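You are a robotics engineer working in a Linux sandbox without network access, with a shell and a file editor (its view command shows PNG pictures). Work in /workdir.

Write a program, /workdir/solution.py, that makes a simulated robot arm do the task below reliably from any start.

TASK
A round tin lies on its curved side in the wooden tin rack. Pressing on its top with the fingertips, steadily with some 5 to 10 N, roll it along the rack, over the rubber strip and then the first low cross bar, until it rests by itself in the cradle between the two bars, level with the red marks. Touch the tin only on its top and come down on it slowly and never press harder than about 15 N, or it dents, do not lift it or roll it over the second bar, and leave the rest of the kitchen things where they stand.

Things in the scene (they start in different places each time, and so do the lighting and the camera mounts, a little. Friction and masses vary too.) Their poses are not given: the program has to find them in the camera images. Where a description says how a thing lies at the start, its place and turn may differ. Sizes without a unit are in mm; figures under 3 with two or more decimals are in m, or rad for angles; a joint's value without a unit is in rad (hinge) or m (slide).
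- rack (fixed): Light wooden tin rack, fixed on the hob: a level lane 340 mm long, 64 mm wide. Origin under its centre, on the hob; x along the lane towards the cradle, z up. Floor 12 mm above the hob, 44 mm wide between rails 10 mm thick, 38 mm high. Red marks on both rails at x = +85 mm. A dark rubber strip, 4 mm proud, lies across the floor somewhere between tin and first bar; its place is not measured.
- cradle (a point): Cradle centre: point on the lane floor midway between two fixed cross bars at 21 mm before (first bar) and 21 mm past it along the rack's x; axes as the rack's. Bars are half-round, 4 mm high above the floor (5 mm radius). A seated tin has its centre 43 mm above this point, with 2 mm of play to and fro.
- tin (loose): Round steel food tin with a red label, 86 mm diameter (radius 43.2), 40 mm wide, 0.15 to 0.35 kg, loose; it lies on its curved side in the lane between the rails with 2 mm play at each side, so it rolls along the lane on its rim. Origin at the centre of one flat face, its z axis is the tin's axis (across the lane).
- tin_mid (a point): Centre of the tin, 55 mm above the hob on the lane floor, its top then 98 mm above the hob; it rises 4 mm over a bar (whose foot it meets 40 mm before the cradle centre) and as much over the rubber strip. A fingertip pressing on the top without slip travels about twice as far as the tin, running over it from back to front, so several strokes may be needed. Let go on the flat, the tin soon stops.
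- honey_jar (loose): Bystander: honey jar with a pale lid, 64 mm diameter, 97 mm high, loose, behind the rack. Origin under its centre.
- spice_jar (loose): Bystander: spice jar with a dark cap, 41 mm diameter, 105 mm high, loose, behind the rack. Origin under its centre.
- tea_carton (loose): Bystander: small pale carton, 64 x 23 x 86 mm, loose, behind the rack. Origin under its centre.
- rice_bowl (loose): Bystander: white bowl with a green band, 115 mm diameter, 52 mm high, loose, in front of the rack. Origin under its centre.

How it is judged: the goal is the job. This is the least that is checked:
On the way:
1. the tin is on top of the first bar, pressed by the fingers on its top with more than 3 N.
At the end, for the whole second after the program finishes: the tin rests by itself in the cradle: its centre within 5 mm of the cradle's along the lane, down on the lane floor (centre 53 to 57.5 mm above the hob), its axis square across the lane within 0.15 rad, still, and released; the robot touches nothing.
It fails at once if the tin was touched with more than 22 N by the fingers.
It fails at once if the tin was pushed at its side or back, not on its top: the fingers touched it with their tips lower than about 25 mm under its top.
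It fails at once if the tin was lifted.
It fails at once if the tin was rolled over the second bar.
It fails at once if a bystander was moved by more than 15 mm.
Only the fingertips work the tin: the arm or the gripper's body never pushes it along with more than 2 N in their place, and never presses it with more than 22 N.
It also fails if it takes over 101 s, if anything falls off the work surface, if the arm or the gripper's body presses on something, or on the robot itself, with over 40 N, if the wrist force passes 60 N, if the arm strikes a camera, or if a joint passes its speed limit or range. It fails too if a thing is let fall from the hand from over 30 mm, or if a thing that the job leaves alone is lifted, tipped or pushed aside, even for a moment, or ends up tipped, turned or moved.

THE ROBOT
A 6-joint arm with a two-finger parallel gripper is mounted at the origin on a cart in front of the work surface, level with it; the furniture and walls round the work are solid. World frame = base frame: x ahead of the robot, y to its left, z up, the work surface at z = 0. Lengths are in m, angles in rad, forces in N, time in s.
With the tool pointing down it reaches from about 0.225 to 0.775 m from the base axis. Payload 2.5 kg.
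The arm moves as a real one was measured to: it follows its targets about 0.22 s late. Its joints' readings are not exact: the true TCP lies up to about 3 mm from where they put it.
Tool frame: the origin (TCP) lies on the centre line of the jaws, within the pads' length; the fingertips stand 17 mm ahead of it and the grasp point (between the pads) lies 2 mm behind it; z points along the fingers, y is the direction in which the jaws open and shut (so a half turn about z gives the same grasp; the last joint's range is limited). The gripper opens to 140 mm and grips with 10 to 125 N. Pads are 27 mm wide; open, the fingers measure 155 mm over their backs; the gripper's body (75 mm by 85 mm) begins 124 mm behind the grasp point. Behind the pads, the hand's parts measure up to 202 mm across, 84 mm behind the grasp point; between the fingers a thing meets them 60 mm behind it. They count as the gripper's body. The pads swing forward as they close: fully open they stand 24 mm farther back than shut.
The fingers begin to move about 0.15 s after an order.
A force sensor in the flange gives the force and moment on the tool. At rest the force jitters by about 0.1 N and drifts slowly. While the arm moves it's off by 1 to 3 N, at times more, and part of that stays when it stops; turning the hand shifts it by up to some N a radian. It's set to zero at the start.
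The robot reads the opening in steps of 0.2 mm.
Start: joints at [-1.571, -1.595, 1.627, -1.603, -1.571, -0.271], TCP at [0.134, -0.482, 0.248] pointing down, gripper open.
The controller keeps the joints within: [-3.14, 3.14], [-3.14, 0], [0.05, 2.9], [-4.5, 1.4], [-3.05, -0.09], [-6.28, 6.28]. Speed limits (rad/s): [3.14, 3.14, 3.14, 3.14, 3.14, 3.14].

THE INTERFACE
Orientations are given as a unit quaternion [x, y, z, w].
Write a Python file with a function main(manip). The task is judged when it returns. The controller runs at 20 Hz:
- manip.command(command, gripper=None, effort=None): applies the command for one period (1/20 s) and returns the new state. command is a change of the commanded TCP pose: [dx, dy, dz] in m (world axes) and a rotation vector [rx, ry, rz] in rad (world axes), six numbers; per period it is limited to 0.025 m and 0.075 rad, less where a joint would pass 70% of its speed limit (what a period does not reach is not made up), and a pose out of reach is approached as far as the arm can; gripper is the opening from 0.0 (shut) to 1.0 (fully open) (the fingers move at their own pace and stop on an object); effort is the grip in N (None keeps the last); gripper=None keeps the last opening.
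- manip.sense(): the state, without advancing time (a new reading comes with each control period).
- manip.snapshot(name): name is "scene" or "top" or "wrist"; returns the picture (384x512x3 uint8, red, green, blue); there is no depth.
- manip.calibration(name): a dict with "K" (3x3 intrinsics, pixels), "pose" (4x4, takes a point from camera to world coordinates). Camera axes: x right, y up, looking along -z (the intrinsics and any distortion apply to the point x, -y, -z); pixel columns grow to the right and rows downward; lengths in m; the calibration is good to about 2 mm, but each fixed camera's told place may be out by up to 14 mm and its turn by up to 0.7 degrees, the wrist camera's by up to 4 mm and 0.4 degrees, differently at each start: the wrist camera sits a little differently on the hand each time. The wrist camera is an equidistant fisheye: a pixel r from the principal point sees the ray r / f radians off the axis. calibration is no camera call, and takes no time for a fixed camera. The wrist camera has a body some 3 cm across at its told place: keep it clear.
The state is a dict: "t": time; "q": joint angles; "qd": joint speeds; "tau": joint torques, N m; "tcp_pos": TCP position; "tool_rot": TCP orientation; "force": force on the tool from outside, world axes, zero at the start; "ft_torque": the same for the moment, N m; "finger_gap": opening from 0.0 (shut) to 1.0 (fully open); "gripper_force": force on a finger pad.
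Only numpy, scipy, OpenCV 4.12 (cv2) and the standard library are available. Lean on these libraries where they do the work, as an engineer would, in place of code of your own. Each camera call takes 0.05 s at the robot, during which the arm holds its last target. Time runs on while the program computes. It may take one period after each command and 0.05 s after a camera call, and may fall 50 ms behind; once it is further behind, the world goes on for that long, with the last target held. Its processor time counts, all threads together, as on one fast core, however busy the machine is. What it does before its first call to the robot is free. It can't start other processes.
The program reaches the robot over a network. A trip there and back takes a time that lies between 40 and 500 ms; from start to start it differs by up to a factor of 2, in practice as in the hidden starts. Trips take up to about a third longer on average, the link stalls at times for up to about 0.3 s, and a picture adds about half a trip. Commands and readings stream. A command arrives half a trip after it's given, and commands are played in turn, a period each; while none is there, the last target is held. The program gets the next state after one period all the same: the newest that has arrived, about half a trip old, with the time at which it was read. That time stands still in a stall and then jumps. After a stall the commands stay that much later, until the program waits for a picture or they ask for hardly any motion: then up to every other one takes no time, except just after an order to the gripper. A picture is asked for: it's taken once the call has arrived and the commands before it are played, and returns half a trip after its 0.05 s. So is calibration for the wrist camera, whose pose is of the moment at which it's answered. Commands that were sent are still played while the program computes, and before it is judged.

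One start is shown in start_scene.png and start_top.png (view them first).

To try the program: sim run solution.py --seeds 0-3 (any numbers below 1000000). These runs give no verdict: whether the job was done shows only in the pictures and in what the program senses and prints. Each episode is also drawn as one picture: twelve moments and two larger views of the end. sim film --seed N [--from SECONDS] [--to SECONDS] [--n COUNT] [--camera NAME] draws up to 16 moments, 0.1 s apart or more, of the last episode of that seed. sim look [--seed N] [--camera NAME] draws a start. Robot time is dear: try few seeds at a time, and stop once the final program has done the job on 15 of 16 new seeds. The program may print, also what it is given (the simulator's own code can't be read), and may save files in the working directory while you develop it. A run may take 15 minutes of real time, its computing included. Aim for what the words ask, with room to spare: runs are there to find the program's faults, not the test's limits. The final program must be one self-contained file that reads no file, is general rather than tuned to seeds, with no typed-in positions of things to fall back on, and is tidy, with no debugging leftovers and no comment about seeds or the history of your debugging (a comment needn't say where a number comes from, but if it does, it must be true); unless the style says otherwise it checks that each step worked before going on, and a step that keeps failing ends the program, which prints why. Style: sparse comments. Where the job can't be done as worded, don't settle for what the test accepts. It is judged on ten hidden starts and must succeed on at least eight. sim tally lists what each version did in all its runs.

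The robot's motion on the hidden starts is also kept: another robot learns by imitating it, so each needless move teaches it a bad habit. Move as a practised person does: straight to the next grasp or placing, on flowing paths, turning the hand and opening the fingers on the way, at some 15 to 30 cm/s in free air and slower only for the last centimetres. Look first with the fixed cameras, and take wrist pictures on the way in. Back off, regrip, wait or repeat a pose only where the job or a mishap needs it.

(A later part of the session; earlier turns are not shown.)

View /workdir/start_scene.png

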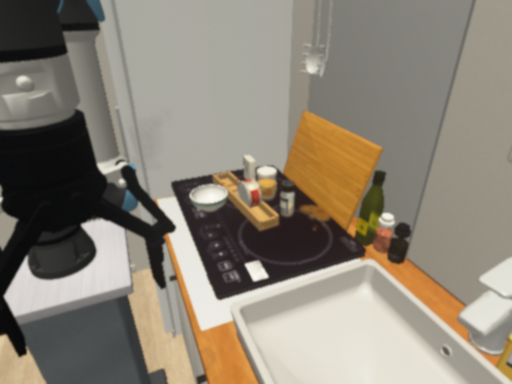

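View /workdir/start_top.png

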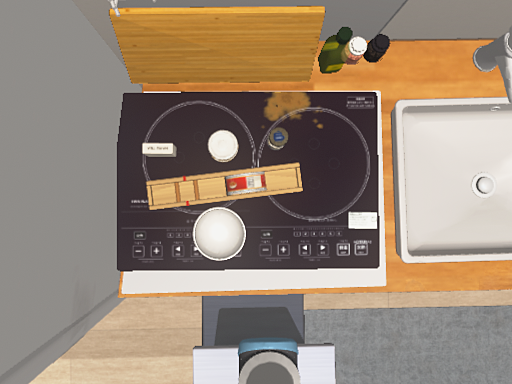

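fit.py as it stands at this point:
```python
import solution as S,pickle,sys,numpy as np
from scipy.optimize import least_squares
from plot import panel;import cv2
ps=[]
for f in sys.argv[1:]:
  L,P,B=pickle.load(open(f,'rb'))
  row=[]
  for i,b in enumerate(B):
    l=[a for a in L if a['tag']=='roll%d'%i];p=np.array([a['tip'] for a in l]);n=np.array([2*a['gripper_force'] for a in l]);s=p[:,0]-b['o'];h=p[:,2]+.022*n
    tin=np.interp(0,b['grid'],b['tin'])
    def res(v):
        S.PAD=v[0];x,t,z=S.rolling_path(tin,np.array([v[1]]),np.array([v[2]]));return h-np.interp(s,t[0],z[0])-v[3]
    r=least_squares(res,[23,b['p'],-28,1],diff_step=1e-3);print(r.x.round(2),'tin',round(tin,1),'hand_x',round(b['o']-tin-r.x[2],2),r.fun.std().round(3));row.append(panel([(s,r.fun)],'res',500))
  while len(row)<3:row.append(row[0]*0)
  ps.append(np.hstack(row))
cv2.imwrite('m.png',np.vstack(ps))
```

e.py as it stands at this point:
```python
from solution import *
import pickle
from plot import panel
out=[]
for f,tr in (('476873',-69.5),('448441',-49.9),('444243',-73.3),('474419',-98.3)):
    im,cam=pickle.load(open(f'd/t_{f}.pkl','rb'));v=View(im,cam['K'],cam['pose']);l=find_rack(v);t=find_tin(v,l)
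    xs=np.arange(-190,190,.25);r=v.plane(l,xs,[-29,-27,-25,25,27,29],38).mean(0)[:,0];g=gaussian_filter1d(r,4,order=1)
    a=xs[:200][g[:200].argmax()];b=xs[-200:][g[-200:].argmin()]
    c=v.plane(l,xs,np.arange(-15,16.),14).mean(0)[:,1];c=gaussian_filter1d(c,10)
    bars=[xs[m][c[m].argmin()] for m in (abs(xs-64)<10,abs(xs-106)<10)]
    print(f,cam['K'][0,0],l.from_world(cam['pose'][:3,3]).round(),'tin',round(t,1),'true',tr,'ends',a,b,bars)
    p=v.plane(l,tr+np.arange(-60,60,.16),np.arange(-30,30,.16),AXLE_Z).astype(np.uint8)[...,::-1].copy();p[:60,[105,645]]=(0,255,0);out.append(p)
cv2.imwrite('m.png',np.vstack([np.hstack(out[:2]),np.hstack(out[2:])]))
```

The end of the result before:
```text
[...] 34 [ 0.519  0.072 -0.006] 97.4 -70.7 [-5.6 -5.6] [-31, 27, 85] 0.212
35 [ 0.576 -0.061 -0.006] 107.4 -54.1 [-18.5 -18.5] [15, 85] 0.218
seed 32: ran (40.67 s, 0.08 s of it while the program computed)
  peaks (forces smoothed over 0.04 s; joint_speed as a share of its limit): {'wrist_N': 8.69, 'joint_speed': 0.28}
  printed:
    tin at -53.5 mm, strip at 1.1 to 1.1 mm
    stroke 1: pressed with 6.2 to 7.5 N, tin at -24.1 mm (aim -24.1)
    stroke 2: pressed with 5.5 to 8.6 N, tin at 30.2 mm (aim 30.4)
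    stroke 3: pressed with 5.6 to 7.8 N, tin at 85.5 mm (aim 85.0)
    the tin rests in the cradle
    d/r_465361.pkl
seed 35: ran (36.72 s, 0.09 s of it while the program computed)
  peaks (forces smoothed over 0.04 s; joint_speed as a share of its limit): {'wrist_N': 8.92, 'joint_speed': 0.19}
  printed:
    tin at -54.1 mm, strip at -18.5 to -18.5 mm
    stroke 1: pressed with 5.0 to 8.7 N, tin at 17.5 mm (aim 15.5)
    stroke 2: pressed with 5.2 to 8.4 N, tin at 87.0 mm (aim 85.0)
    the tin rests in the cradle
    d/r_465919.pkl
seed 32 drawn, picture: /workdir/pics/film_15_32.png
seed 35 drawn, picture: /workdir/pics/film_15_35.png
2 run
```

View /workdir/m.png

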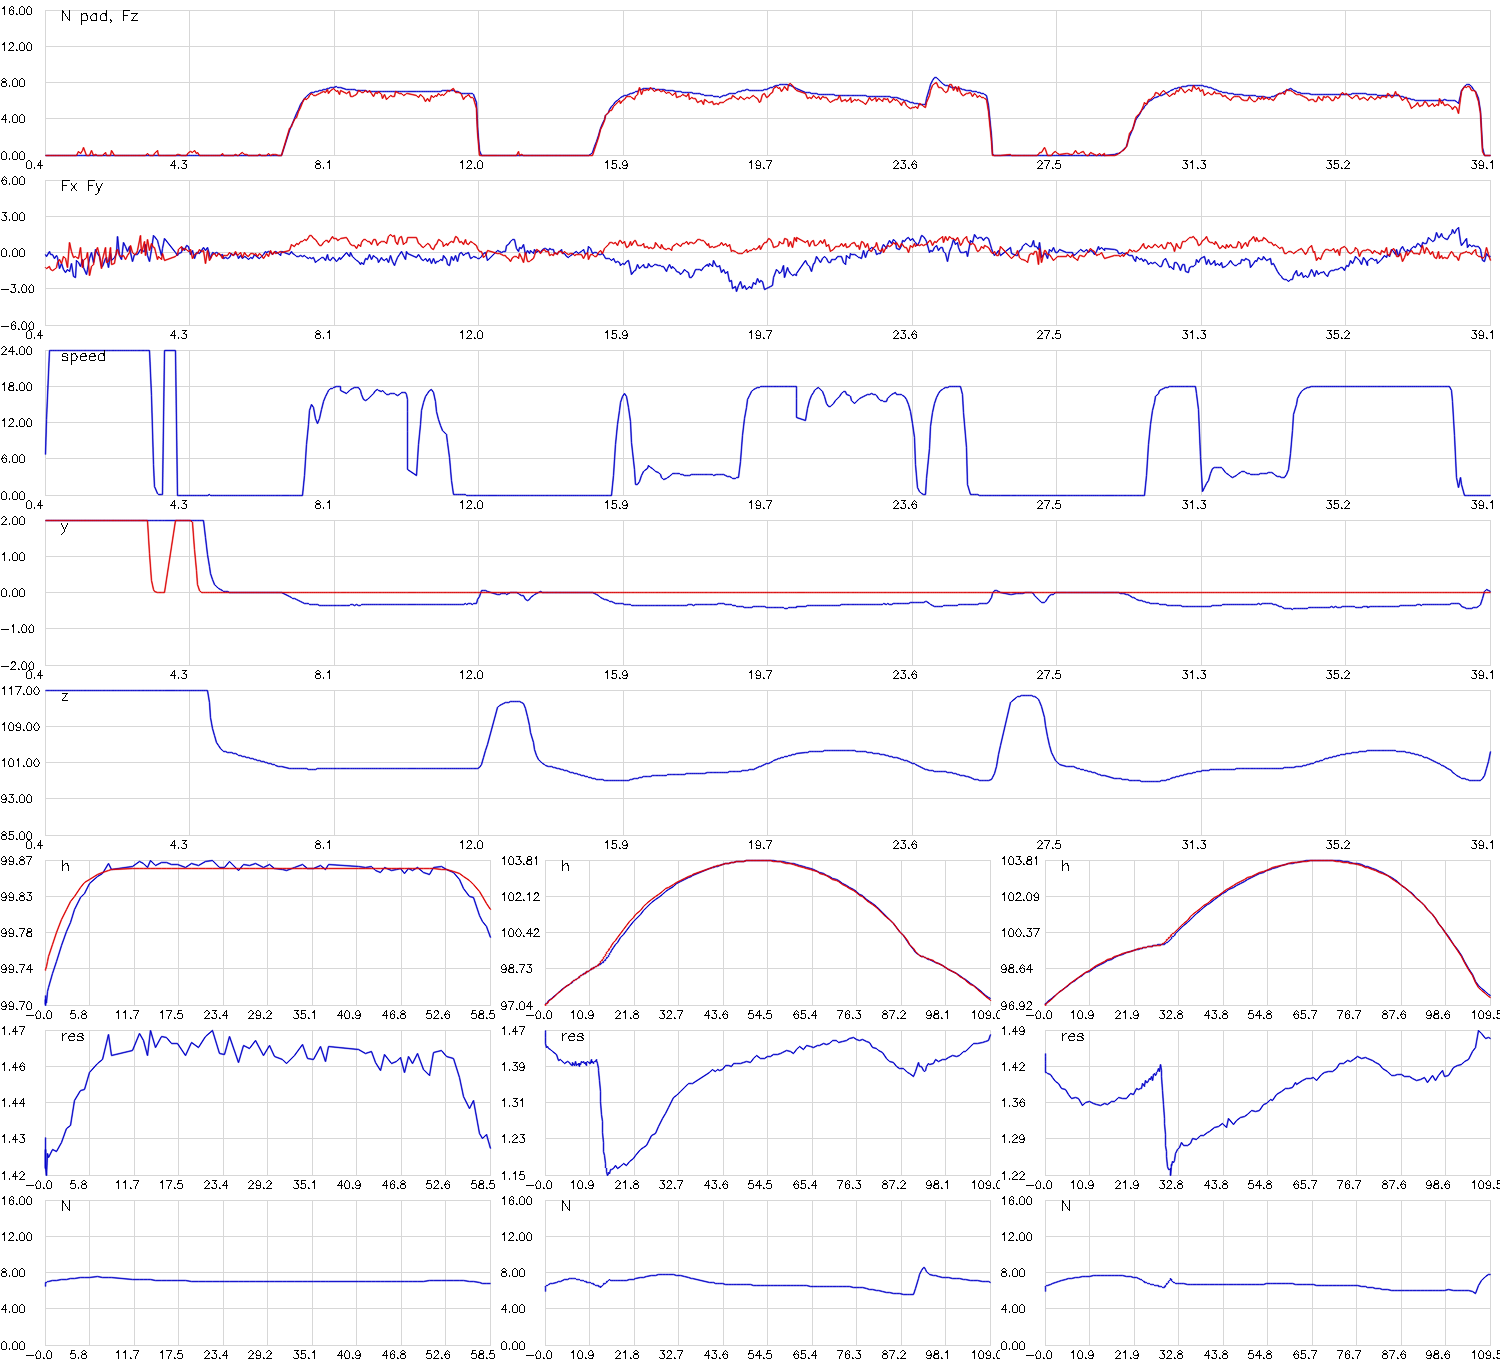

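```bash
cd /workdir; cat > e.py <<'E'
from solution import *
import pickle
cam=pickle.load(open('d/p_1.pkl','rb'))['pics'][0][2]
for i in list(range(1,7))+list(range(8,38)):
    v=View(cv2.imread(f'pics/look_{i}.png')[...,::-1],cam['K'],cam['pose']);l=find_rack(v);tin=find_tin(v,l)
    eye=l.from_world(v.pose[:3,3]);z=14
    h=tin+RADIUS+(tin+RADIUS-eye[0])*(AXLE_Z-z)/(eye[2]-AXLE_Z)
    xs=np.arange(h-4,54,.25);li=v.plane(l,xs,np.arange(-14.,14.1),z)[...,0].mean(0);li/=np.percentile(li,75)
    s=find_strip(v,l,tin)
    if s[1]-tin<58:print(i-1 if i<7 else i-2,li.min().round(2),(xs[li.argmin()]-h).round(1),round(s[1]+4.7-h,1),np.round(np.array(s)-tin,1),li[:24:2].round(2))
E
python3 e.py; cat solution.py
```

```text
3 0.23 0.0 2.2 [40.1 40.1] [0.6  0.57 0.53 0.49 0.43 0.37 0.3  0.25 0.23 0.24 0.33 0.46]
4 0.13 7.5 10.2 [49.5 49.5] [0.64 0.65 0.69 0.74 0.8  0.84 0.86 0.84 0.78 0.7  0.61 0.51]
7 0.13 4.2 6.8 [44.5 44.5] [0.54 0.5  0.46 0.41 0.36 0.31 0.27 0.23 0.2  0.18 0.17 0.17]
11 0.76 -3.8 4.7 [19.2 40.4] [0.76 0.76 0.78 0.83 0.88 0.92 0.96 0.99 1.   1.   1.01 1.01]
12 0.59 -3.8 4.7 [19.2 45.8] [0.6  0.59 0.61 0.67 0.73 0.81 0.88 0.93 0.96 0.99 1.   1.01]
13 0.59 -4.0 4.7 [19.2 43.9] [0.59 0.6  0.64 0.7  0.77 0.85 0.91 0.95 0.98 1.   1.01 1.01]
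17 0.25 1.5 4.3 [43.6 43.6] [0.66 0.61 0.55 0.49 0.44 0.39 0.35 0.32 0.29 0.27 0.26 0.25]
20 0.14 13.0 16.0 [54.4 54.4] [0.42 0.41 0.42 0.48 0.57 0.66 0.75 0.83 0.88 0.94 0.99 1.02]
21 0.28 3.8 6.5 [45.6 45.6] [0.55 0.52 0.49 0.45 0.42 0.39 0.36 0.34 0.33 0.32 0.32 0.31]
24 0.09 19.0 20.8 [55.1 55.1] [0.48 0.43 0.38 0.5  0.63 0.77 0.9  0.98 0.99 1.   1.01 1.02]
28 0.15 10.2 13.0 [49.6 49.6] [0.5  0.52 0.57 0.65 0.74 0.83 0.92 0.98 1.02 1.05 1.05 1.02]
31 0.11 7.8 9.8 [46.7 46.7] [0.46 0.43 0.46 0.56 0.66 0.76 0.83 0.78 0.7  0.63 0.55 0.47]
32 0.14 11.8 14.5 [54.8 54.8] [0.56 0.57 0.6  0.67 0.74 0.82 0.88 0.92 0.94 0.96 0.98 1.  ]
35 0.33 -0.3 2.0 [35.6 35.6] [0.66 0.62 0.57 0.51 0.45 0.4  0.36 0.33 0.33 0.37 0.44 0.55]
"""Roll the tin along the rack into the cradle with the shut fingertips.

The contact is stiff and the readings come late, so the fingertips follow the path
that rolling geometry predicts, and that prediction is corrected by what they feel.
Lane coordinates are in mm: x along the lane from the rack's centre, y across, z up.
"""
import cv2
import numpy as np
from scipy.ndimage import gaussian_filter1d, uniform_filter1d
from scipy.spatial.transform import Rotation
from scipy.stats import theilslopes

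DT = 0.05

RADIUS = 43.2
FLOOR_Z = 12.0
AXLE_Z = FLOOR_Z + RADIUS
TOP_Z = AXLE_Z + RADIUS
RAIL_Z = 38.0
HALF_LENGTH, HALF_WIDTH, RAIL = 170.0, 32.0, 10.0
CRADLE_X = 85.0
BAR_X = CRADLE_X - 21.0
BAR_PITCH = 42.0
BUMP_HEIGHT, BUMP_RADIUS = 4.0, 5.0
BUMP_REACH = 19.2           # the tin's centre is this far from a bump when they meet
RAIL_LINES = [-29, -27, -25, 25, 27, 29]

TIP = 17.0                  # fingertips ahead of the TCP
PAD = 25.0                  # flat length of the fingertips along the lane
PRESS = 7.0                 # N
ARM_GIVE = 0.085            # mm/N, arm against its target
CONTACT_GIVE = 0.022        # mm/N, pads and tin
LONGEST_STROKE = 73.0       # of the tin
ROLL_SPEED = 18.0           # mm/s, of the fingertips
AIR_SPEED = 280.0           # mm/s
CLEAR_Z = TOP_Z + 12.0
MAX_STROKES = 6
LAST_START = 80.0           # s, no stroke is begun later
LAST_ROLL = 95.0            # s


class Failure(Exception):
    pass


class Lane:
    """The rack's frame: maps lane mm to world m."""

    def __init__(self, origin, yaw):
        self.origin = np.asarray(origin, float)
        self.yaw = yaw
        self.axes = Rotation.from_euler("z", yaw).as_matrix()

    def to_world(self, points):
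        return self.origin + np.asarray(points) @ self.axes.T / 1000

    def from_world(self, point):
        return (point - self.origin) @ self.axes * 1000

    def moved(self, x=0.0, y=0.0, turn=0.0):
        return Lane(self.to_world([x, y, 0.0]), self.yaw + turn)

    def hand_rotation(self):
        """Fingers down, pads lengthwise, wrist camera trailing."""
        return Rotation.from_matrix(self.axes @ np.diag([-1.0, 1.0, -1.0]))


class View:
    def __init__(self, image, K, pose, fisheye=False):
        self.image = image.astype(np.float32)
        self.K, self.pose, self.fisheye = K, pose, fisheye

    def plane(self, lane, xs, ys, z):
        """Colours on a level grid of lane points, indexed [y, x]."""
        x, y = np.meshgrid(xs, ys)
        world = lane.to_world(np.dstack([x, y, np.full(x.shape, z)]))
        ray = (world - self.pose[:3, 3]) @ self.pose[:3, :3] * [1, -1, -1]
        if self.fisheye:
            off_axis = np.hypot(ray[..., 0], ray[..., 1]) + 1e-9
            scale = np.arctan2(off_axis, ray[..., 2]) / off_axis
        else:
            scale = 1 / ray[..., 2]
        u = self.K[0, 0] * ray[..., 0] * scale + self.K[0, 2]
        v = self.K[1, 1] * ray[..., 1] * scale + self.K[1, 2]
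        return cv2.remap(self.image, u.astype(np.float32), v.astype(np.float32), cv2.INTER_LINEAR)


def wood_mask(colours):
    hue, saturation, value = cv2.split(cv2.cvtColor(colours, cv2.COLOR_RGB2HSV))
    return (hue > 18) & (hue < 62) & (saturation > 0.22) & (value > 100)


def warmth(colours):
    return np.clip(colours[..., 0] - colours[..., 2], 0, 140)


def find_rack(view):
    """Search the work surface for the rack's outline, then orient it by its red marks."""
    cell = 3.0
    xs, ys = np.arange(200, 850, cell), np.arange(-420, 420, cell)
    wood = wood_mask(view.plane(Lane(np.zeros(3), 0.0), xs, ys, RAIL_Z)).astype(np.float32)
    span = cell * np.arange(-62, 63)
    gx, gy = np.meshgrid(span, span)
    best = (-np.inf, None)
    for yaw in np.radians(np.arange(0, 180, 3)):
        along = gx * np.cos(yaw) + gy * np.sin(yaw)
        across = gy * np.cos(yaw) - gx * np.sin(yaw)
        outside = np.maximum(abs(along) - HALF_LENGTH, abs(across) - HALF_WIDTH)
        rim, surround = (outside > -RAIL) & (outside <= 0), (outside > 0) & (outside < RAIL)
        template = (rim / rim.sum() - surround / surround.sum()).astype(np.float32)
        _, score, _, (col, row) = cv2.minMaxLoc(cv2.matchTemplate(wood, template, cv2.TM_CCORR))
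        if score > best[0]:
            best = (score, Lane([(xs[col] - span[0]) / 1000, (ys[row] - span[0]) / 1000, 0], yaw))
    if best[0] < 0.45:
        raise Failure("the rack is not to be seen")
    lane = scale_to_length(view, align_to_rails(view, best[1]))

    xs = np.arange(-110, 110, 0.5)
    rails = view.plane(lane, xs, RAIL_LINES, RAIL_Z).mean(0)
    red = rails[:, 0] - rails[:, 1]
    red = np.clip(red - np.median(red), 0, None) * (abs(abs(xs) - CRADLE_X) < 20)
    if red.max() < 25:
        raise Failure("the red marks are not to be seen")
    weight = np.clip(red - 0.3 * red.max(), 0, None) * (abs(xs - xs[red.argmax()]) < 8)
    mark = np.average(xs, weights=weight)
    return lane.moved(x=mark, turn=0.0 if mark > 0 else np.pi).moved(x=-CRADLE_X)


def align_to_rails(view, lane):
    """Correct the lane's sideways place and its turn from the rails' outer edges."""
    step = 0.5
    xs, ys = np.arange(-135.0, 136.0, 3.0), np.arange(-70, 70.1, step)
    width = int(2 * HALF_WIDTH / step)
    centres = ys[:-width] + HALF_WIDTH
    for window in (9.0, 3.0):
        colours = view.plane(lane, xs, ys, RAIL_Z)
        edge = gaussian_filter1d(warmth(colours), 1.5 / step, axis=0, order=1)
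        score = np.sqrt(np.clip(edge[:-width], 0, None) * np.clip(-edge[width:], 0, None))
        common = centres[gaussian_filter1d(score.sum(1), 2 / step).argmax()]
        score = (score * (abs(centres - common) < window)[:, None]) ** 4
        seen = score.max(0) > 1.5 ** 4
        if seen.sum() < 30:
            raise Failure("the rails are not to be seen")
        middle = centres @ score[:, seen] / score[:, seen].sum(0)
        slope, offset = theilslopes(middle, xs[seen], method="joint")[:2]
        lane = lane.moved(y=offset, turn=np.arctan(slope))
    return lane


def scale_to_length(view, lane):
    """Slide the lane along the line of sight until the rack shows its true length."""
    xs = np.arange(-14, 14, 0.25) + HALF_LENGTH
    length = 0.0
    for side in (-1, 1):
        profile = warmth(view.plane(lane, side * xs, RAIL_LINES, RAIL_Z)).mean(0)
        length += xs[gaussian_filter1d(profile, 6, order=1).argmin()]
    stretch = np.clip(2 * HALF_LENGTH / length - 1, -0.02, 0.02)
    sight = lane.to_world([0, 0, RAIL_Z]) - view.pose[:3, 3]
    return Lane(lane.origin + stretch * sight, lane.yaw)


def find_tin(view, lane):
    """Lane x of the tin's centre, from its rear outline, which the fingers don't hide."""
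    step = 0.25
    xs = np.arange(-185, 160, step)
    colours = view.plane(lane, xs, np.arange(-17.0, 17.1), AXLE_Z)
    wood = wood_mask(colours)
    tin = ~wood & (colours.max(2) > 75)
    run = int(20 / step)
    ahead = uniform_filter1d(tin.mean(0), run, origin=-run // 2)
    behind = uniform_filter1d(1 - tin.mean(0), run // 2, origin=run // 4 - 1)
    likely = np.flatnonzero((ahead > 0.55) & (behind > 0.7) & (xs > -HALF_LENGTH + RAIL))
    if len(likely) == 0:
        raise Failure("the tin is not to be seen")
    likely = likely[likely < likely[0] + run]
    rough = likely[(ahead + behind)[likely].argmax()]

    near = np.flatnonzero(abs(xs - xs[rough]) <= 5)
    floor = np.median(colours[wood], axis=0)
    tint = np.linalg.norm(np.cross(colours[:, near], floor / np.linalg.norm(floor)), axis=2)
    edge = np.median(xs[near][np.argmax(gaussian_filter1d(tint, 2) > 22, axis=1)])
    eye = lane.from_world(view.pose[:3, 3])
    return edge + RADIUS * np.hypot(1, (edge - eye[0]) / (eye[2] - AXLE_Z))


def find_strip(view, lane, tin):
    """Least and greatest lane x of the strip's middle; the tin may hide it."""
    z = FLOOR_Z + BUMP_HEIGHT / 2
    eye = lane.from_world(view.pose[:3, 3])
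    hidden_to = tin + RADIUS + (tin + RADIUS - eye[0]) * (AXLE_Z - z) / (eye[2] - AXLE_Z)
    xs = np.arange(hidden_to - 4, BAR_X - 10, 0.25)
    light = view.plane(lane, xs, np.arange(-14.0, 14.1), z)[..., 0].mean(0)
    light /= np.percentile(light, 75)
    darkest = light.argmin()
    if light[darkest] > 0.4:
        return tin + BUMP_REACH, hidden_to
    beyond = darkest + np.argmax(light[darkest:] > (1 + light[darkest]) / 2)
    middle = xs[beyond] - 4.7
    return middle, middle


class Arm:
    """Streams fingertip targets, given in lane coordinates."""

    def __init__(self, manip, lane):
        self.manip = manip
        self.state = manip.sense()
        self.position = np.array(self.state["tcp_pos"])
        self.rotation = Rotation.from_quat(self.state["tool_rot"])
        self.lane = lane
        wrist = manip.calibration("wrist")
        self.wrist_K = wrist["K"]
        self.wrist_mount = np.linalg.inv(self.hand_pose()) @ wrist["pose"]

    def hand_pose(self):
        pose = np.eye(4)
        pose[:3, :3] = Rotation.from_quat(self.state["tool_rot"]).as_matrix()
        pose[:3, 3] = self.state["tcp_pos"]
        return pose

    def target(self):
        return self.lane.from_world(self.position) - [0, 0, TIP]

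    def tip(self):
        return self.lane.from_world(self.state["tcp_pos"]) - [0, 0, TIP]

    def pad_force(self):
        return 2 * self.state["gripper_force"]

    def step(self, tip, rotation=None, gripper=None):
        position = self.lane.to_world(np.add(tip, [0, 0, TIP]))
        rotation = self.rotation if rotation is None else rotation
        turn = (rotation * self.rotation.inv()).as_rotvec()
        self.state = self.manip.command(np.r_[position - self.position, turn], gripper=gripper)
        self.position, self.rotation = position, rotation

    def sweep(self, controls, speed, ramp, gripper=None):
        """Follow a Bezier curve from the present target, turning the hand on the way."""
        u = np.linspace(0, 1, 200)[:, None]
        points = [self.target()] + [np.asarray(p, float) for p in controls]
        while len(points) > 1:
            points = [a + u * (b - a) for a, b in zip(points, points[1:])]
        curve = points[0]
        length = np.r_[0, np.cumsum(np.linalg.norm(np.diff(curve, axis=0), axis=1))]
        start = self.rotation
        turn = (self.lane.hand_rotation() * start.inv()).as_rotvec()
        duration = max(length[-1] / speed, np.linalg.norm(turn) / 0.8, ramp) + ramp
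        t = np.arange(DT / 2, duration, DT)
        pace = np.sin(np.pi / 2 * np.clip(np.minimum(t, duration - t) / ramp, 0, 1)) ** 2
        for share in np.cumsum(pace) / pace.sum():
            tip = [np.interp(share * length[-1], length, c) for c in curve.T]
            self.step(tip, Rotation.from_rotvec(turn * min(1.0, share / 0.9)) * start, gripper)
            gripper = None

    def wrist_view(self):
        image = self.manip.snapshot("wrist")
        self.state = self.manip.sense()
        return View(image, self.wrist_K, self.hand_pose() @ self.wrist_mount, fisheye=True)


def rolling_path(tin, bumps, offsets):
    """Roll the tin from x = tin without slip, for fingertips that come down at the given
    offsets from its centre. Returns the tin's x and, per offset, their travel and height."""
    x = tin + np.arange(-3, LONGEST_STROKE + 12, 0.25)
    reach = RADIUS + BUMP_RADIUS
    over = np.sqrt(np.clip(reach ** 2 - np.subtract.outer(bumps, x) ** 2, 0, None))
    rise = np.clip(over - reach + BUMP_HEIGHT, 0, None).max(0)
    rolled = np.r_[0, np.cumsum(np.hypot(np.diff(x), np.diff(rise)))]
    rolled -= np.interp(tin, x, rolled)

    # The contact sits on the pads' front edge, crosses their flat, then sits on their rear edge.
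    front = offsets[:, None] + PAD / 2
    arc = rolled + np.where(front < 0, RADIUS * np.arcsin(np.clip(front / RADIUS, -0.9, 0)), front)
    flat = np.clip(arc, 0, PAD)
    angle = (arc - flat) / RADIUS
    travel = x - tin + flat + RADIUS * np.sin(angle) - front
    return x, travel, AXLE_Z + rise + RADIUS * np.cos(angle)


class Belief:
    """Weighted guesses of the fingertips' path over one stroke. They differ in where the
    fingertips met the tin and in where the next bump lies."""

    STEP = 0.25

    def __init__(self, tin, offset, doubt, strip, is_bar):
        bump = (BAR_X, BAR_X) if is_bar else strip
        errors = np.linspace(-3, 3, 21) * doubt
        places = np.arange(bump[0] - 5.1, bump[1] + 5.2, 0.3)
        self.grid = np.arange(-3, 2 * LONGEST_STROKE + 20, self.STEP)
        heights, tins = [], []
        for place in places:
            bumps = [strip[0], place, place + BAR_PITCH] if is_bar else [place, BAR_X]
            x, travels, zs = rolling_path(tin, np.array(bumps), offset + errors)
            for travel, z in zip(travels, zs):
                heights.append(np.interp(self.grid, travel, z))
                tins.append(np.interp(self.grid, travel, x))
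        self.heights, self.tins = np.array(heights).T.copy(), np.array(tins).T.copy()
        self.errors, self.places = (a.ravel() for a in np.meshgrid(errors, places))
        self.prior = -0.5 * ((self.errors / doubt) ** 2
                             + ((self.places - np.clip(self.places, *bump)) / 1.2) ** 2)
        self.evidence = np.zeros_like(self.prior)
        self.last = None
        self.reweigh()

    def reweigh(self):
        log = self.prior + self.evidence
        weights = np.exp(log - log.max())
        self.weights = weights / weights.sum()

    def at(self, table, travel):
        index = np.clip((travel - self.grid[0]) / self.STEP, 0, len(self.grid) - 1.001)
        low = int(index)
        return table[low] + (index - low) * (table[low + 1] - table[low])

    def feel(self, travel, height):
        if self.last is not None:
            run = travel - self.last[0]
            if run < 0.5:
                return
            expected = self.at(self.heights, travel) - self.at(self.heights, self.last[0])
            misfit = (height - self.last[1] - expected) / (0.035 * np.sqrt(run))
            self.evidence = self.evidence * np.exp(-run / 60) - 2.5 * np.log1p(misfit ** 2 / 4)
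            self.reweigh()
        self.last = (travel, height)

    def climb(self, start, end):
        """Expected change of height between two travels, and by how much it may be off."""
        change = self.at(self.heights, end) - self.at(self.heights, start)
        mean = self.weights @ change
        return mean, (self.weights @ (change - mean) ** 4) ** 0.25

    def mean(self, values):
        return float(self.weights @ values)

    def touch_height(self):
        return self.mean(self.at(self.heights, 0.0))

    def travel_to(self, goal):
        return float(np.interp(goal, self.tins @ self.weights, self.grid))


def next_stop(tin, strip):
    """Where the tin should rest after the next stroke: on the flat, at most one bump on."""
    margin = BUMP_REACH + 6.0
    before_bar = BAR_X - margin
    if tin > strip[1]:
        return CRADLE_X if CRADLE_X - tin < LONGEST_STROKE + 6 else before_bar
    after_strip = min(strip[1] + margin, before_bar)
    stop = np.clip((tin + CRADLE_X) / 2, after_strip, before_bar)
    if stop - tin <= LONGEST_STROKE or strip[0] - margin - tin < 10:
        return min(stop, tin + LONGEST_STROKE + 6)
    return min(strip[0] - margin, tin + LONGEST_STROKE, (tin + before_bar) / 2)


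def touch(arm, lowest):
    """Sink with the target never more than one press ahead of the arm, until the pads bear."""
    x, y, z = arm.target()
    deadline = arm.state["t"] + 12
    held = 0
    while held < 3:
        force = arm.pad_force()
        if arm.tip()[2] < lowest or arm.state["t"] > deadline:
            return False
        if force > 0.3:
            z = arm.tip()[2] + CONTACT_GIVE * (force - PRESS) - ARM_GIVE * PRESS
        else:
            z = min(z, max(z - 4.0 * DT, arm.tip()[2] - 0.9))
        arm.step([x, y, z])
        held += force > 0.65 * PRESS
    return True


def roll(arm, belief, stop):
    """One stroke under steady pressure. Returns the pad forces felt on the way."""
    x0, y, _ = arm.target()
    origin = arm.tip()[0]
    sent, speed, give = 0.0, 0.0, ARM_GIVE
    forces = [arm.pad_force()]
    adrift = 0
    while arm.state["t"] < LAST_ROLL:
        force, tip = arm.pad_force(), arm.tip()
        forces.append(force)
        travel, height = tip[0] - origin, tip[2] + CONTACT_GIVE * force
        if force > 1.5:
            belief.feel(travel, height)
            give = np.clip(give + 0.0003 * np.clip(PRESS - force, -2, 2), 0.06, 0.13)
        else:
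            belief.last = None
        end = belief.travel_to(belief.mean(belief.places) + CRADLE_X - BAR_X
                               if stop == CRADLE_X else stop)
        adrift = adrift + 1 if not 1.5 < force < 14 else 0
        if travel > end - 0.8 or height < TOP_Z - 17 or adrift > 40:
            break

        # The target may lead the arm only as far as the path ahead is certain.
        lead = 1.2
        while lead < 10 and belief.climb(travel, travel + lead + 0.4)[1] < 0.16:
            lead += 0.4
        room = max(min(travel + lead, end + 0.3) - sent, 0.0) if 3 < force < 12 else 0.0
        speed = min(speed + 0.35 * (min(room / 0.14, ROLL_SPEED) - speed), room / DT)
        sent += speed * DT
        surface = height + belief.climb(travel, sent)[0]
        arm.step([x0 + sent, y, surface - (give + CONTACT_GIVE) * PRESS])
    return forces


def survey(manip):
    """The lane, the tin's x and the strip's range of x, from the top camera."""
    top = manip.calibration("top")
    view = View(manip.snapshot("top"), top["K"], top["pose"])
    lane = find_rack(view)
    tin = find_tin(view, lane)
    return Lane(lane.origin * [1, 1, 0], lane.yaw), tin, find_strip(view, lane, tin)


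def touch_point(distance):
    """Offset from the tin's centre and angle from its top at which to begin a stroke,
    so that it ends as far past the top."""
    angle = max(distance + 1 - PAD, 0) / 2 / RADIUS
    return -PAD / 2 - RADIUS * np.sin(angle), angle


def approach(arm, tin, x):
    """Fly in to above lane x and fix the lane with a wrist picture on the way down."""
    arm.sweep([[x, 0, arm.target()[2]], [x, 0, TOP_Z + 130], [x, 0, TOP_Z + 60]], AIR_SPEED, 0.7)
    view = arm.wrist_view()
    lane = align_to_rails(view, arm.lane)
    shift = find_tin(view, lane) - tin
    if abs(shift) > 45:
        raise Failure("the two cameras disagree on where the tin is")
    arm.lane = lane.moved(x=shift)


def work(manip):
    lane, tin, strip = survey(manip)
    print(f"tin at {tin:.1f} mm, strip at {strip[0]:.1f} to {strip[1]:.1f} mm")
    arm = Arm(manip, lane)
    approach(arm, tin, tin + touch_point(next_stop(tin, strip) - tin)[0])

    bias_x, bias_z = 0.0, 0.0       # where the fingertips read to be, less where they are
    doubt = 3.0
    for stroke in range(1, MAX_STROKES + 1):
        stop = next_stop(tin, strip)
        offset, angle = touch_point(stop - tin)
        belief = Belief(tin, offset, doubt, strip, is_bar=stop == CRADLE_X)
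        x, z = tin + offset + bias_x, belief.touch_height() + bias_z
        clear = CLEAR_Z + bias_z
        near = z + doubt * (1.5 + 2 * np.tan(angle))
        arm.sweep([[x, 0, clear + 4], [x, 0, clear], [x, 0, near]], 150, 0.45,
                  gripper=0.0 if stroke == 1 else None)

        if touch(arm, z - 9):
            touched = arm.tip()[2] + CONTACT_GIVE * arm.pad_force()
            forces = roll(arm, belief, stop)
            bias_x -= belief.mean(belief.errors)
            bias_z = touched - belief.touch_height()
            doubt = 1.3
            outcome = f"pressed with {min(forces):.1f} to {max(forces):.1f} N"
        else:
            outcome = "did not feel the tin"
        arm.sweep([[*arm.target()[:2], clear + 4]], 100, 0.3)

        tin = find_tin(arm.wrist_view(), arm.lane)
        if stop != CRADLE_X and tin > belief.mean(belief.places):
            strip = (belief.mean(belief.places),) * 2
        print(f"stroke {stroke}: {outcome}, tin at {tin:.1f} mm (aim {stop:.1f})")
        if abs(tin - CRADLE_X) < 5:
            print("the tin rests in the cradle")
            return
        if tin > CRADLE_X:
            raise Failure("the tin lies beyond the cradle")
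        if arm.state["t"] > LAST_START:
            raise Failure("no time is left for another stroke")
    raise Failure(f"the tin is still short of the cradle after {MAX_STROKES} strokes")


def main(manip):
    try:
        work(manip)
    except Failure as failure:
        print(f"stopped: {failure}")
```

```bash
cd /workdir; sed -i 's/np.arange(hidden_to - 4, BAR_X - 10, 0.25)/np.arange(hidden_to - 0.5, BAR_X - 10, 0.25)/; s/^AIR_SPEED = 280.0           # mm\/s/AIR_SPEED = 280.0           # mm\/s/' solution.py; python3 e.py | cut -c1-40; sim run solution.py --seeds 1000-1003 | tee f1
```

```text
3 0.23 0.0 2.2 [40.1 40.1] [0.6  0.57 0.
4 0.13 7.5 10.2 [49.5 49.5] [0.64 0.65 0
7 0.13 4.2 6.8 [44.5 44.5] [0.54 0.5  0.
11 0.76 -3.8 4.7 [19.2 40.4] [0.76 0.76 
12 0.59 -3.8 4.7 [19.2 45.8] [0.6  0.59 
13 0.59 -4.0 4.7 [19.2 43.9] [0.59 0.6  
17 0.25 1.5 4.2 [43.6 43.6] [0.66 0.61 0
20 0.14 13.0 16.0 [54.4 54.4] [0.42 0.41
21 0.28 3.8 6.5 [45.6 45.6] [0.55 0.52 0
24 0.09 19.0 20.8 [55.1 55.1] [0.48 0.43
28 0.15 10.2 13.0 [49.6 49.6] [0.5  0.52
31 0.11 7.8 9.8 [46.7 46.7] [0.46 0.43 0
32 0.14 11.8 14.5 [54.8 54.8] [0.56 0.57
35 0.33 -0.3 2.0 [35.6 35.6] [0.66 0.62 
seed 1000: ran (41.86 s, 0.07 s of it while the program computed)
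  peaks (forces smoothed over 0.04 s; joint_speed as a share of its limit): {'wrist_N': 8.97, 'joint_speed': 0.3}
  printed:
    tin at -69.3 mm, strip at -4.4 to -4.4 mm
    stroke 1: pressed with 6.0 to 8.9 N, tin at -29.2 mm (aim -29.6)
    stroke 2: pressed with 5.1 to 8.0 N, tin at 27.5 mm (aim 27.9)
    stroke 3: pressed with 5.3 to 8.4 N, tin at 85.2 mm (aim 85.0)
    the tin rests in the cradle
seed 1001: ran (46.19 s, 0.17 s of it while the program computed)
  peaks (forces smoothed over 0.04 s; joint_speed as a share of its limit): {'wrist_N': 9.6, 'joint_speed': 0.19}
  printed:
    tin at -91.0 mm, strip at -19.4 to -19.4 mm
    stroke 1: pressed with 5.2 to 7.3 N, tin at -43.2 mm (aim -44.6)
    stroke 2: pressed with 5.1 to 8.2 N, tin at 20.0 mm (aim 20.9)
    stroke 3: pressed with 5.2 to 9.1 N, tin at 86.0 mm (aim 85.0)
    the tin rests in the cradle
seed 1002: ran (35.66 s, 0.1 s of it while the program computed)
  peaks (forces smoothed over 0.04 s; joint_speed as a share of its limit): {'wrist_N': 10.43, 'joint_speed': 0.26}
  printed:
    tin at -52.8 mm, strip at -10.9 to -10.9 mm
    stroke 1: pressed with 5.5 to 7.7 N, tin at 25.3 mm (aim 16.1)
    stroke 2: pressed with 0.0 to 10.2 N, tin at 85.5 mm (aim 85.0)
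    the tin rests in the cradle
seed 1003: ran (41.37 s, 0.13 s of it while the program computed)
  peaks (forces smoothed over 0.04 s; joint_speed as a share of its limit): {'wrist_N': 8.14, 'joint_speed': 0.25}
  printed:
    tin at -45.3 mm, strip at 2.9 to 2.9 mm
    stroke 1: pressed with 6.6 to 7.5 N, tin at -20.8 mm (aim -22.3)
    stroke 2: pressed with 5.7 to 7.7 N, tin at 31.8 mm (aim 32.1)
    stroke 3: pressed with 5.6 to 8.0 N, tin at 86.8 mm (aim 85.0)
    the tin rests in the cradle
seed 1000 drawn, picture: /workdir/pics/film_19_1000.png
seed 1001 drawn, picture: /workdir/pics/film_19_1001.png
seed 1002 drawn, picture: /workdir/pics/film_19_1002.png
seed 1003 drawn, picture: /workdir/pics/film_19_1003.png
4 run
```

```bash
cd /workdir; sim film --seed 1002 --from 17.5 --to 24 --n 16 --camera wrist; cat solution.py wrap.py > dev.py && sim run dev.py --seeds 1002 | tee out; f=$(grep -o 'd/r_.*pkl' out); python3 fit.py $f; python3 plot.py $f; python3 - $f <<'E'
from solution import *
import pickle,sys
L,P,B=pickle.load(open(sys.argv[1],'rb'))
cv2.imwrite('m3.png',np.hstack([cv2.resize(p[0][40:300,180:340,::-1],None,fx=3,fy=3) for p in P]))
E
```

View /workdir/m.png

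View /workdir/m3.png

```text
picture: /workdir/pics/part_0_1002.png
seed 1002: ran (35.78 s, 0.23 s of it while the program computed)
  peaks (forces smoothed over 0.04 s; joint_speed as a share of its limit): {'wrist_N': 10.41, 'joint_speed': 0.26}
  printed:
    tin at -52.8 mm, strip at -10.9 to -10.9 mm
    stroke 1: pressed with 5.4 to 7.8 N, tin at 25.3 mm (aim 16.1)
    stroke 2: pressed with 0.1 to 10.2 N, tin at 85.7 mm (aim 85.0)
    the tin rests in the cradle
    d/r_466814.pkl
seed 1002 drawn, picture: /workdir/pics/film_20_1002.png
1 run
[ 25.43  -9.67 -32.59   1.37] tin -52.8 hand_x -1.56 0.053
[ 24.69  75.04 -20.52   1.48] tin 25.3 hand_x -10.32 0.06
```

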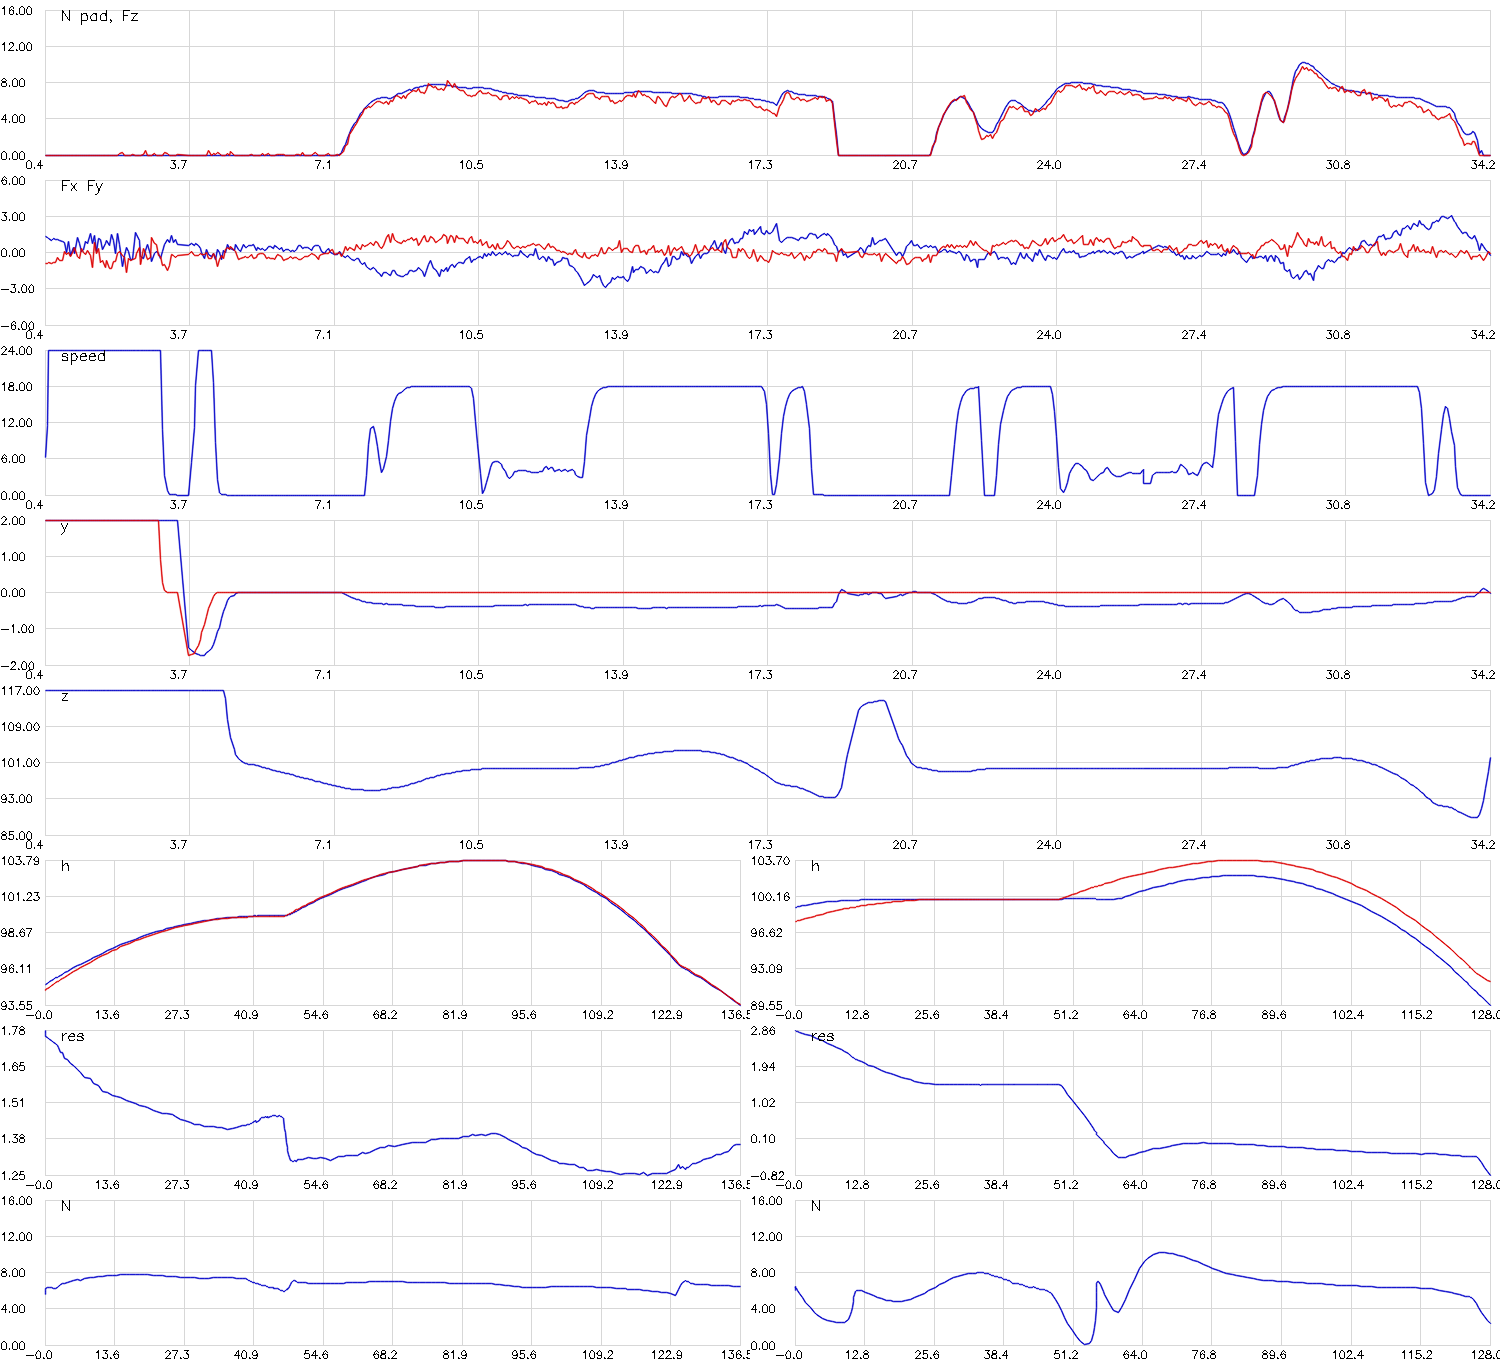

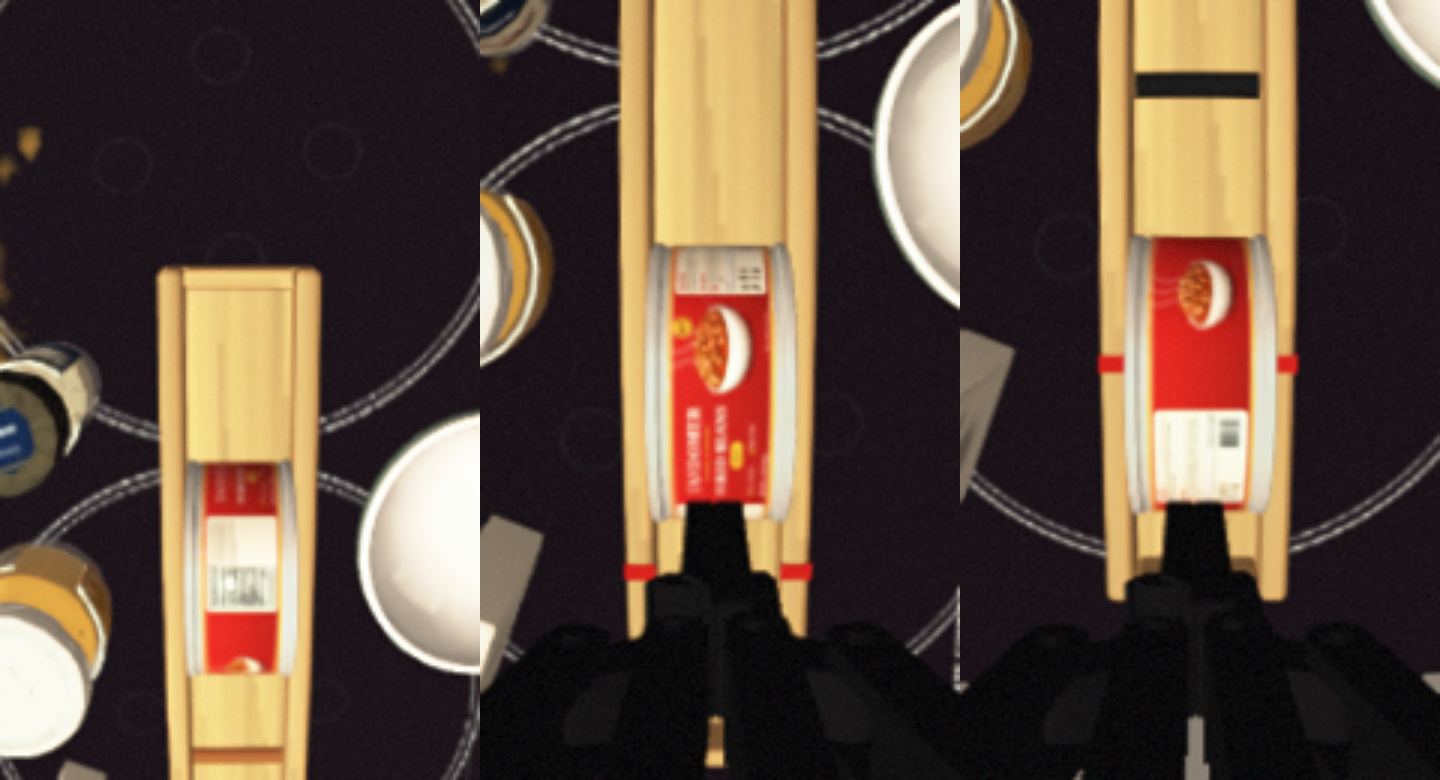

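```bash
cd /workdir; cp solution.py old.py; cat > ed.py <<'E'
s=open('solution.py').read()
def rep(a,b):
    global s
    assert s.count(a)==1,a
    s=s.replace(a,b)
i=s.index("def find_tin(");j=s.index("def find_strip(")
s=s[:i]+'''def find_tin(view, lane):
    """Lane x of the tin's centre, from the rear outline of its two steel rims."""
    step = 0.25
    xs, ys = np.arange(RAIL - HALF_LENGTH, HALF_LENGTH, step), np.arange(-21.0, 21.1)
    colours = view.plane(lane, xs, ys, AXLE_Z)
    wood = wood_mask(colours)
    if not wood.any():
        raise Failure("the lane is not to be seen")
    red, _, blue = np.median(colours[wood], axis=0)
    steel = gaussian_filter((colours[..., 2] - colours[..., 0] * blue / red) / red, (1, 2))
    rims = (steel[ys < -12].max(0) + steel[ys > 12].max(0)) / 2 > 0.13
    unbroken = sliding_window_view(rims, int(25 / step)).all(1)
    if unbroken[0] or not unbroken.any():
        raise Failure("the tin is not to be seen")
    edge = xs[unbroken.argmax()]
    eye = lane.from_world(view.pose[:3, 3])
    return edge + RADIUS * np.hypot(1, (edge - eye[0]) / (eye[2] - AXLE_Z))


'''+s[j:]
rep("from scipy.ndimage import gaussian_filter1d, uniform_filter1d","from numpy.lib.stride_tricks import sliding_window_view\nfrom scipy.ndimage import gaussian_filter, gaussian_filter1d")
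rep("""doubt, strip, is_bar):
        bump = (BAR_X, BAR_X) if is_bar else strip
""","""doubt, slack, strip, is_bar):
        bump = np.add((BAR_X, BAR_X) if is_bar else strip, (-slack, slack))
""")
rep("3 < force < 12","3.5 < force < 11")
rep("    doubt = 3.0\n","    doubt, slack = 3.0, 0.0         # in the tin's place: from the hand, and from the next bump\n")
rep("doubt, strip, is_bar=stop","doubt, slack, strip, is_bar=stop")
rep("""        if touch(arm, z - 9):
            touched = arm.tip()[2] + CONTACT_GIVE * arm.pad_force()
            forces = roll(arm, belief, stop)
            bias_x -= belief.mean(belief.errors)
            bias_z = touched - belief.touch_height()
            doubt = 1.3
""","""        felt = np.inf
        if touch(arm, z - 9):
            touched = arm.tip()[2] + CONTACT_GIVE * arm.pad_force()
            forces = roll(arm, belief, stop)
            felt = belief.mean(belief.at(belief.tins, arm.tip()[0] - x))
            if slack == 0:
                bias_x -= belief.mean(belief.errors)
                bias_z = touched - belief.touch_height()
""")
rep("""        if stop != CRADLE_X and tin >""","""        mismatch = min(abs(tin - felt), 8.0)
        doubt, slack = (1.3, 0.0) if mismatch < 3 else (mismatch / 2, mismatch)
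        if stop != CRADLE_X and tin >""")
open('solution.py','w').write(s)
E
python3 ed.py; cat > e.py <<'E'
from solution import *
import old,pickle,glob
def marg(v,l,t):
    xs,ys=np.arange(-160,170,.25),np.arange(-21.,21.1);c=v.plane(l,xs,ys,AXLE_Z);r,_,b=np.median(c[wood_mask(c)],axis=0)
    s=gaussian_filter((c[...,2]-c[...,0]*b/r)/r,(1,2));p=(s[ys<-12].max(0)+s[ys>12].max(0))/2
    return '%.2f/%.2f'%(p[(xs<t-47)&(xs>t-62)].max(),p[(xs>t-41)&(xs<t-17)].min())
for f in sorted(glob.glob('d/r_*')):
    L,P,B=pickle.load(open(f,'rb'));l=Lane(*P[1][3:5]);o=[]
    for k,(im,K,pose,*_) in enumerate(P):
        v=View(im,K,pose,True);t=find_tin(v,l)
        if k==0:felt=np.interp(0,B[0]['grid'],B[0]['tin'])
        else:b=B[k-1];felt=np.interp([a for a in L if a['tag']=='roll%d'%(k-1)][-1]['tip'][0]-b['o'],b['grid'],b['tin'])
        o.append('%.1f(%.1f) %s'%(t-felt,old.find_tin(v,l)-felt,marg(v,l,t)))
    print(f,o)
for f,tr in (('476873',-69.5),('448441',-49.9),('444243',-73.3),('474419',-98.3)):
    im,cam=pickle.load(open(f'd/t_{f}.pkl','rb'));v=View(im,cam['K'],cam['pose']);l=find_rack(v);print(round(find_tin(v,l)-tr,1))
o=[]
for i in list(range(1,7))+list(range(8,38)):
    v=View(cv2.imread(f'pics/look_{i}.png')[...,::-1],cam['K'],cam['pose']);l=find_rack(v);t=find_tin(v,l);o.append('%.1f %s'%(t-old.find_tin(v,l),marg(v,l,t)))
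print(o)
E
python3 e.py
```

```text
d/r_438758.pkl ['0.3(0.1) 0.02/0.23', '0.7(1.0) 0.02/0.24', '-0.2(-0.2) 0.02/0.25', '0.6(0.8) 0.01/0.25']
d/r_444073.pkl ['2.7(-0.1) 0.02/0.15', '1.9(1.9) 0.01/0.16', '0.4(-0.9) 0.02/0.17']
d/r_444243.pkl ['0.8(0.0) 0.02/0.19', '0.0(0.3) 0.02/0.22', '0.3(0.6) 0.02/0.21', '0.0(0.0) 0.02/0.21']
d/r_448441.pkl ['0.1(0.1) 0.03/0.23', '-0.8(-0.0) 0.04/0.26', '-0.1(-0.1) 0.02/0.25']
d/r_465361.pkl ['0.2(0.2) 0.01/0.26', '-0.1(0.2) 0.01/0.28', '-0.2(0.1) 0.01/0.29', '0.5(0.7) 0.02/0.28']
d/r_465919.pkl ['4.0(0.1) 0.11/0.16', '1.7(2.2) 0.01/0.17', '1.2(-0.0) 0.01/0.17']
d/r_466814.pkl ['1.6(0.0) 0.03/0.16', '-0.2(9.3) 0.03/0.20', '-3.5(-4.0) 0.03/0.19']
d/r_474419.pkl ['0.8(0.0) 0.02/0.20', '0.4(0.9) 0.03/0.21', '-0.3(-0.5) 0.03/0.21', '0.8(0.8) 0.03/0.22']
d/r_476873.pkl ['0.7(-0.0) 0.02/0.18', '0.4(0.9) 0.02/0.20', '0.1(0.1) 0.02/0.20', '1.2(0.9) 0.02/0.20']
0.3
-0.9
-0.2
-0.5
['0.0 0.00/0.25', '0.2 0.00/0.26', '0.0 0.01/0.20', '1.0 0.00/0.24', '-0.5 0.01/0.26', '0.0 0.02/0.24', '-0.5 0.01/0.27', '0.0 0.00/0.31', '1.0 0.01/0.18', '-0.5 0.00/0.31', '0.0 0.01/0.26', '0.0 0.01/0.22', '-1.3 0.01/0.26', '-0.7 0.00/0.25', '-0.2 0.01/0.27', '-0.5 0.00/0.28', '-0.7 0.00/0.31', '0.2 0.00/0.19', '-0.2 0.01/0.24', '-0.7 0.02/0.28', '-1.0 0.01/0.37', '-1.0 0.01/0.30', '0.7 0.00/0.23', '-0.7 0.01/0.23', '-0.5 0.01/0.34', '0.2 0.01/0.22', '-0.5 0.01/0.33', '-0.2 0.02/0.30', '-0.7 0.01/0.30', '-0.2 0.01/0.26', '-0.5 0.01/0.37', '-0.2 0.00/0.28', '-0.7 0.01/0.31', '-1.0 0.01/0.37', '0.2 0.01/0.22', '0.0 0.00/0.22']
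```

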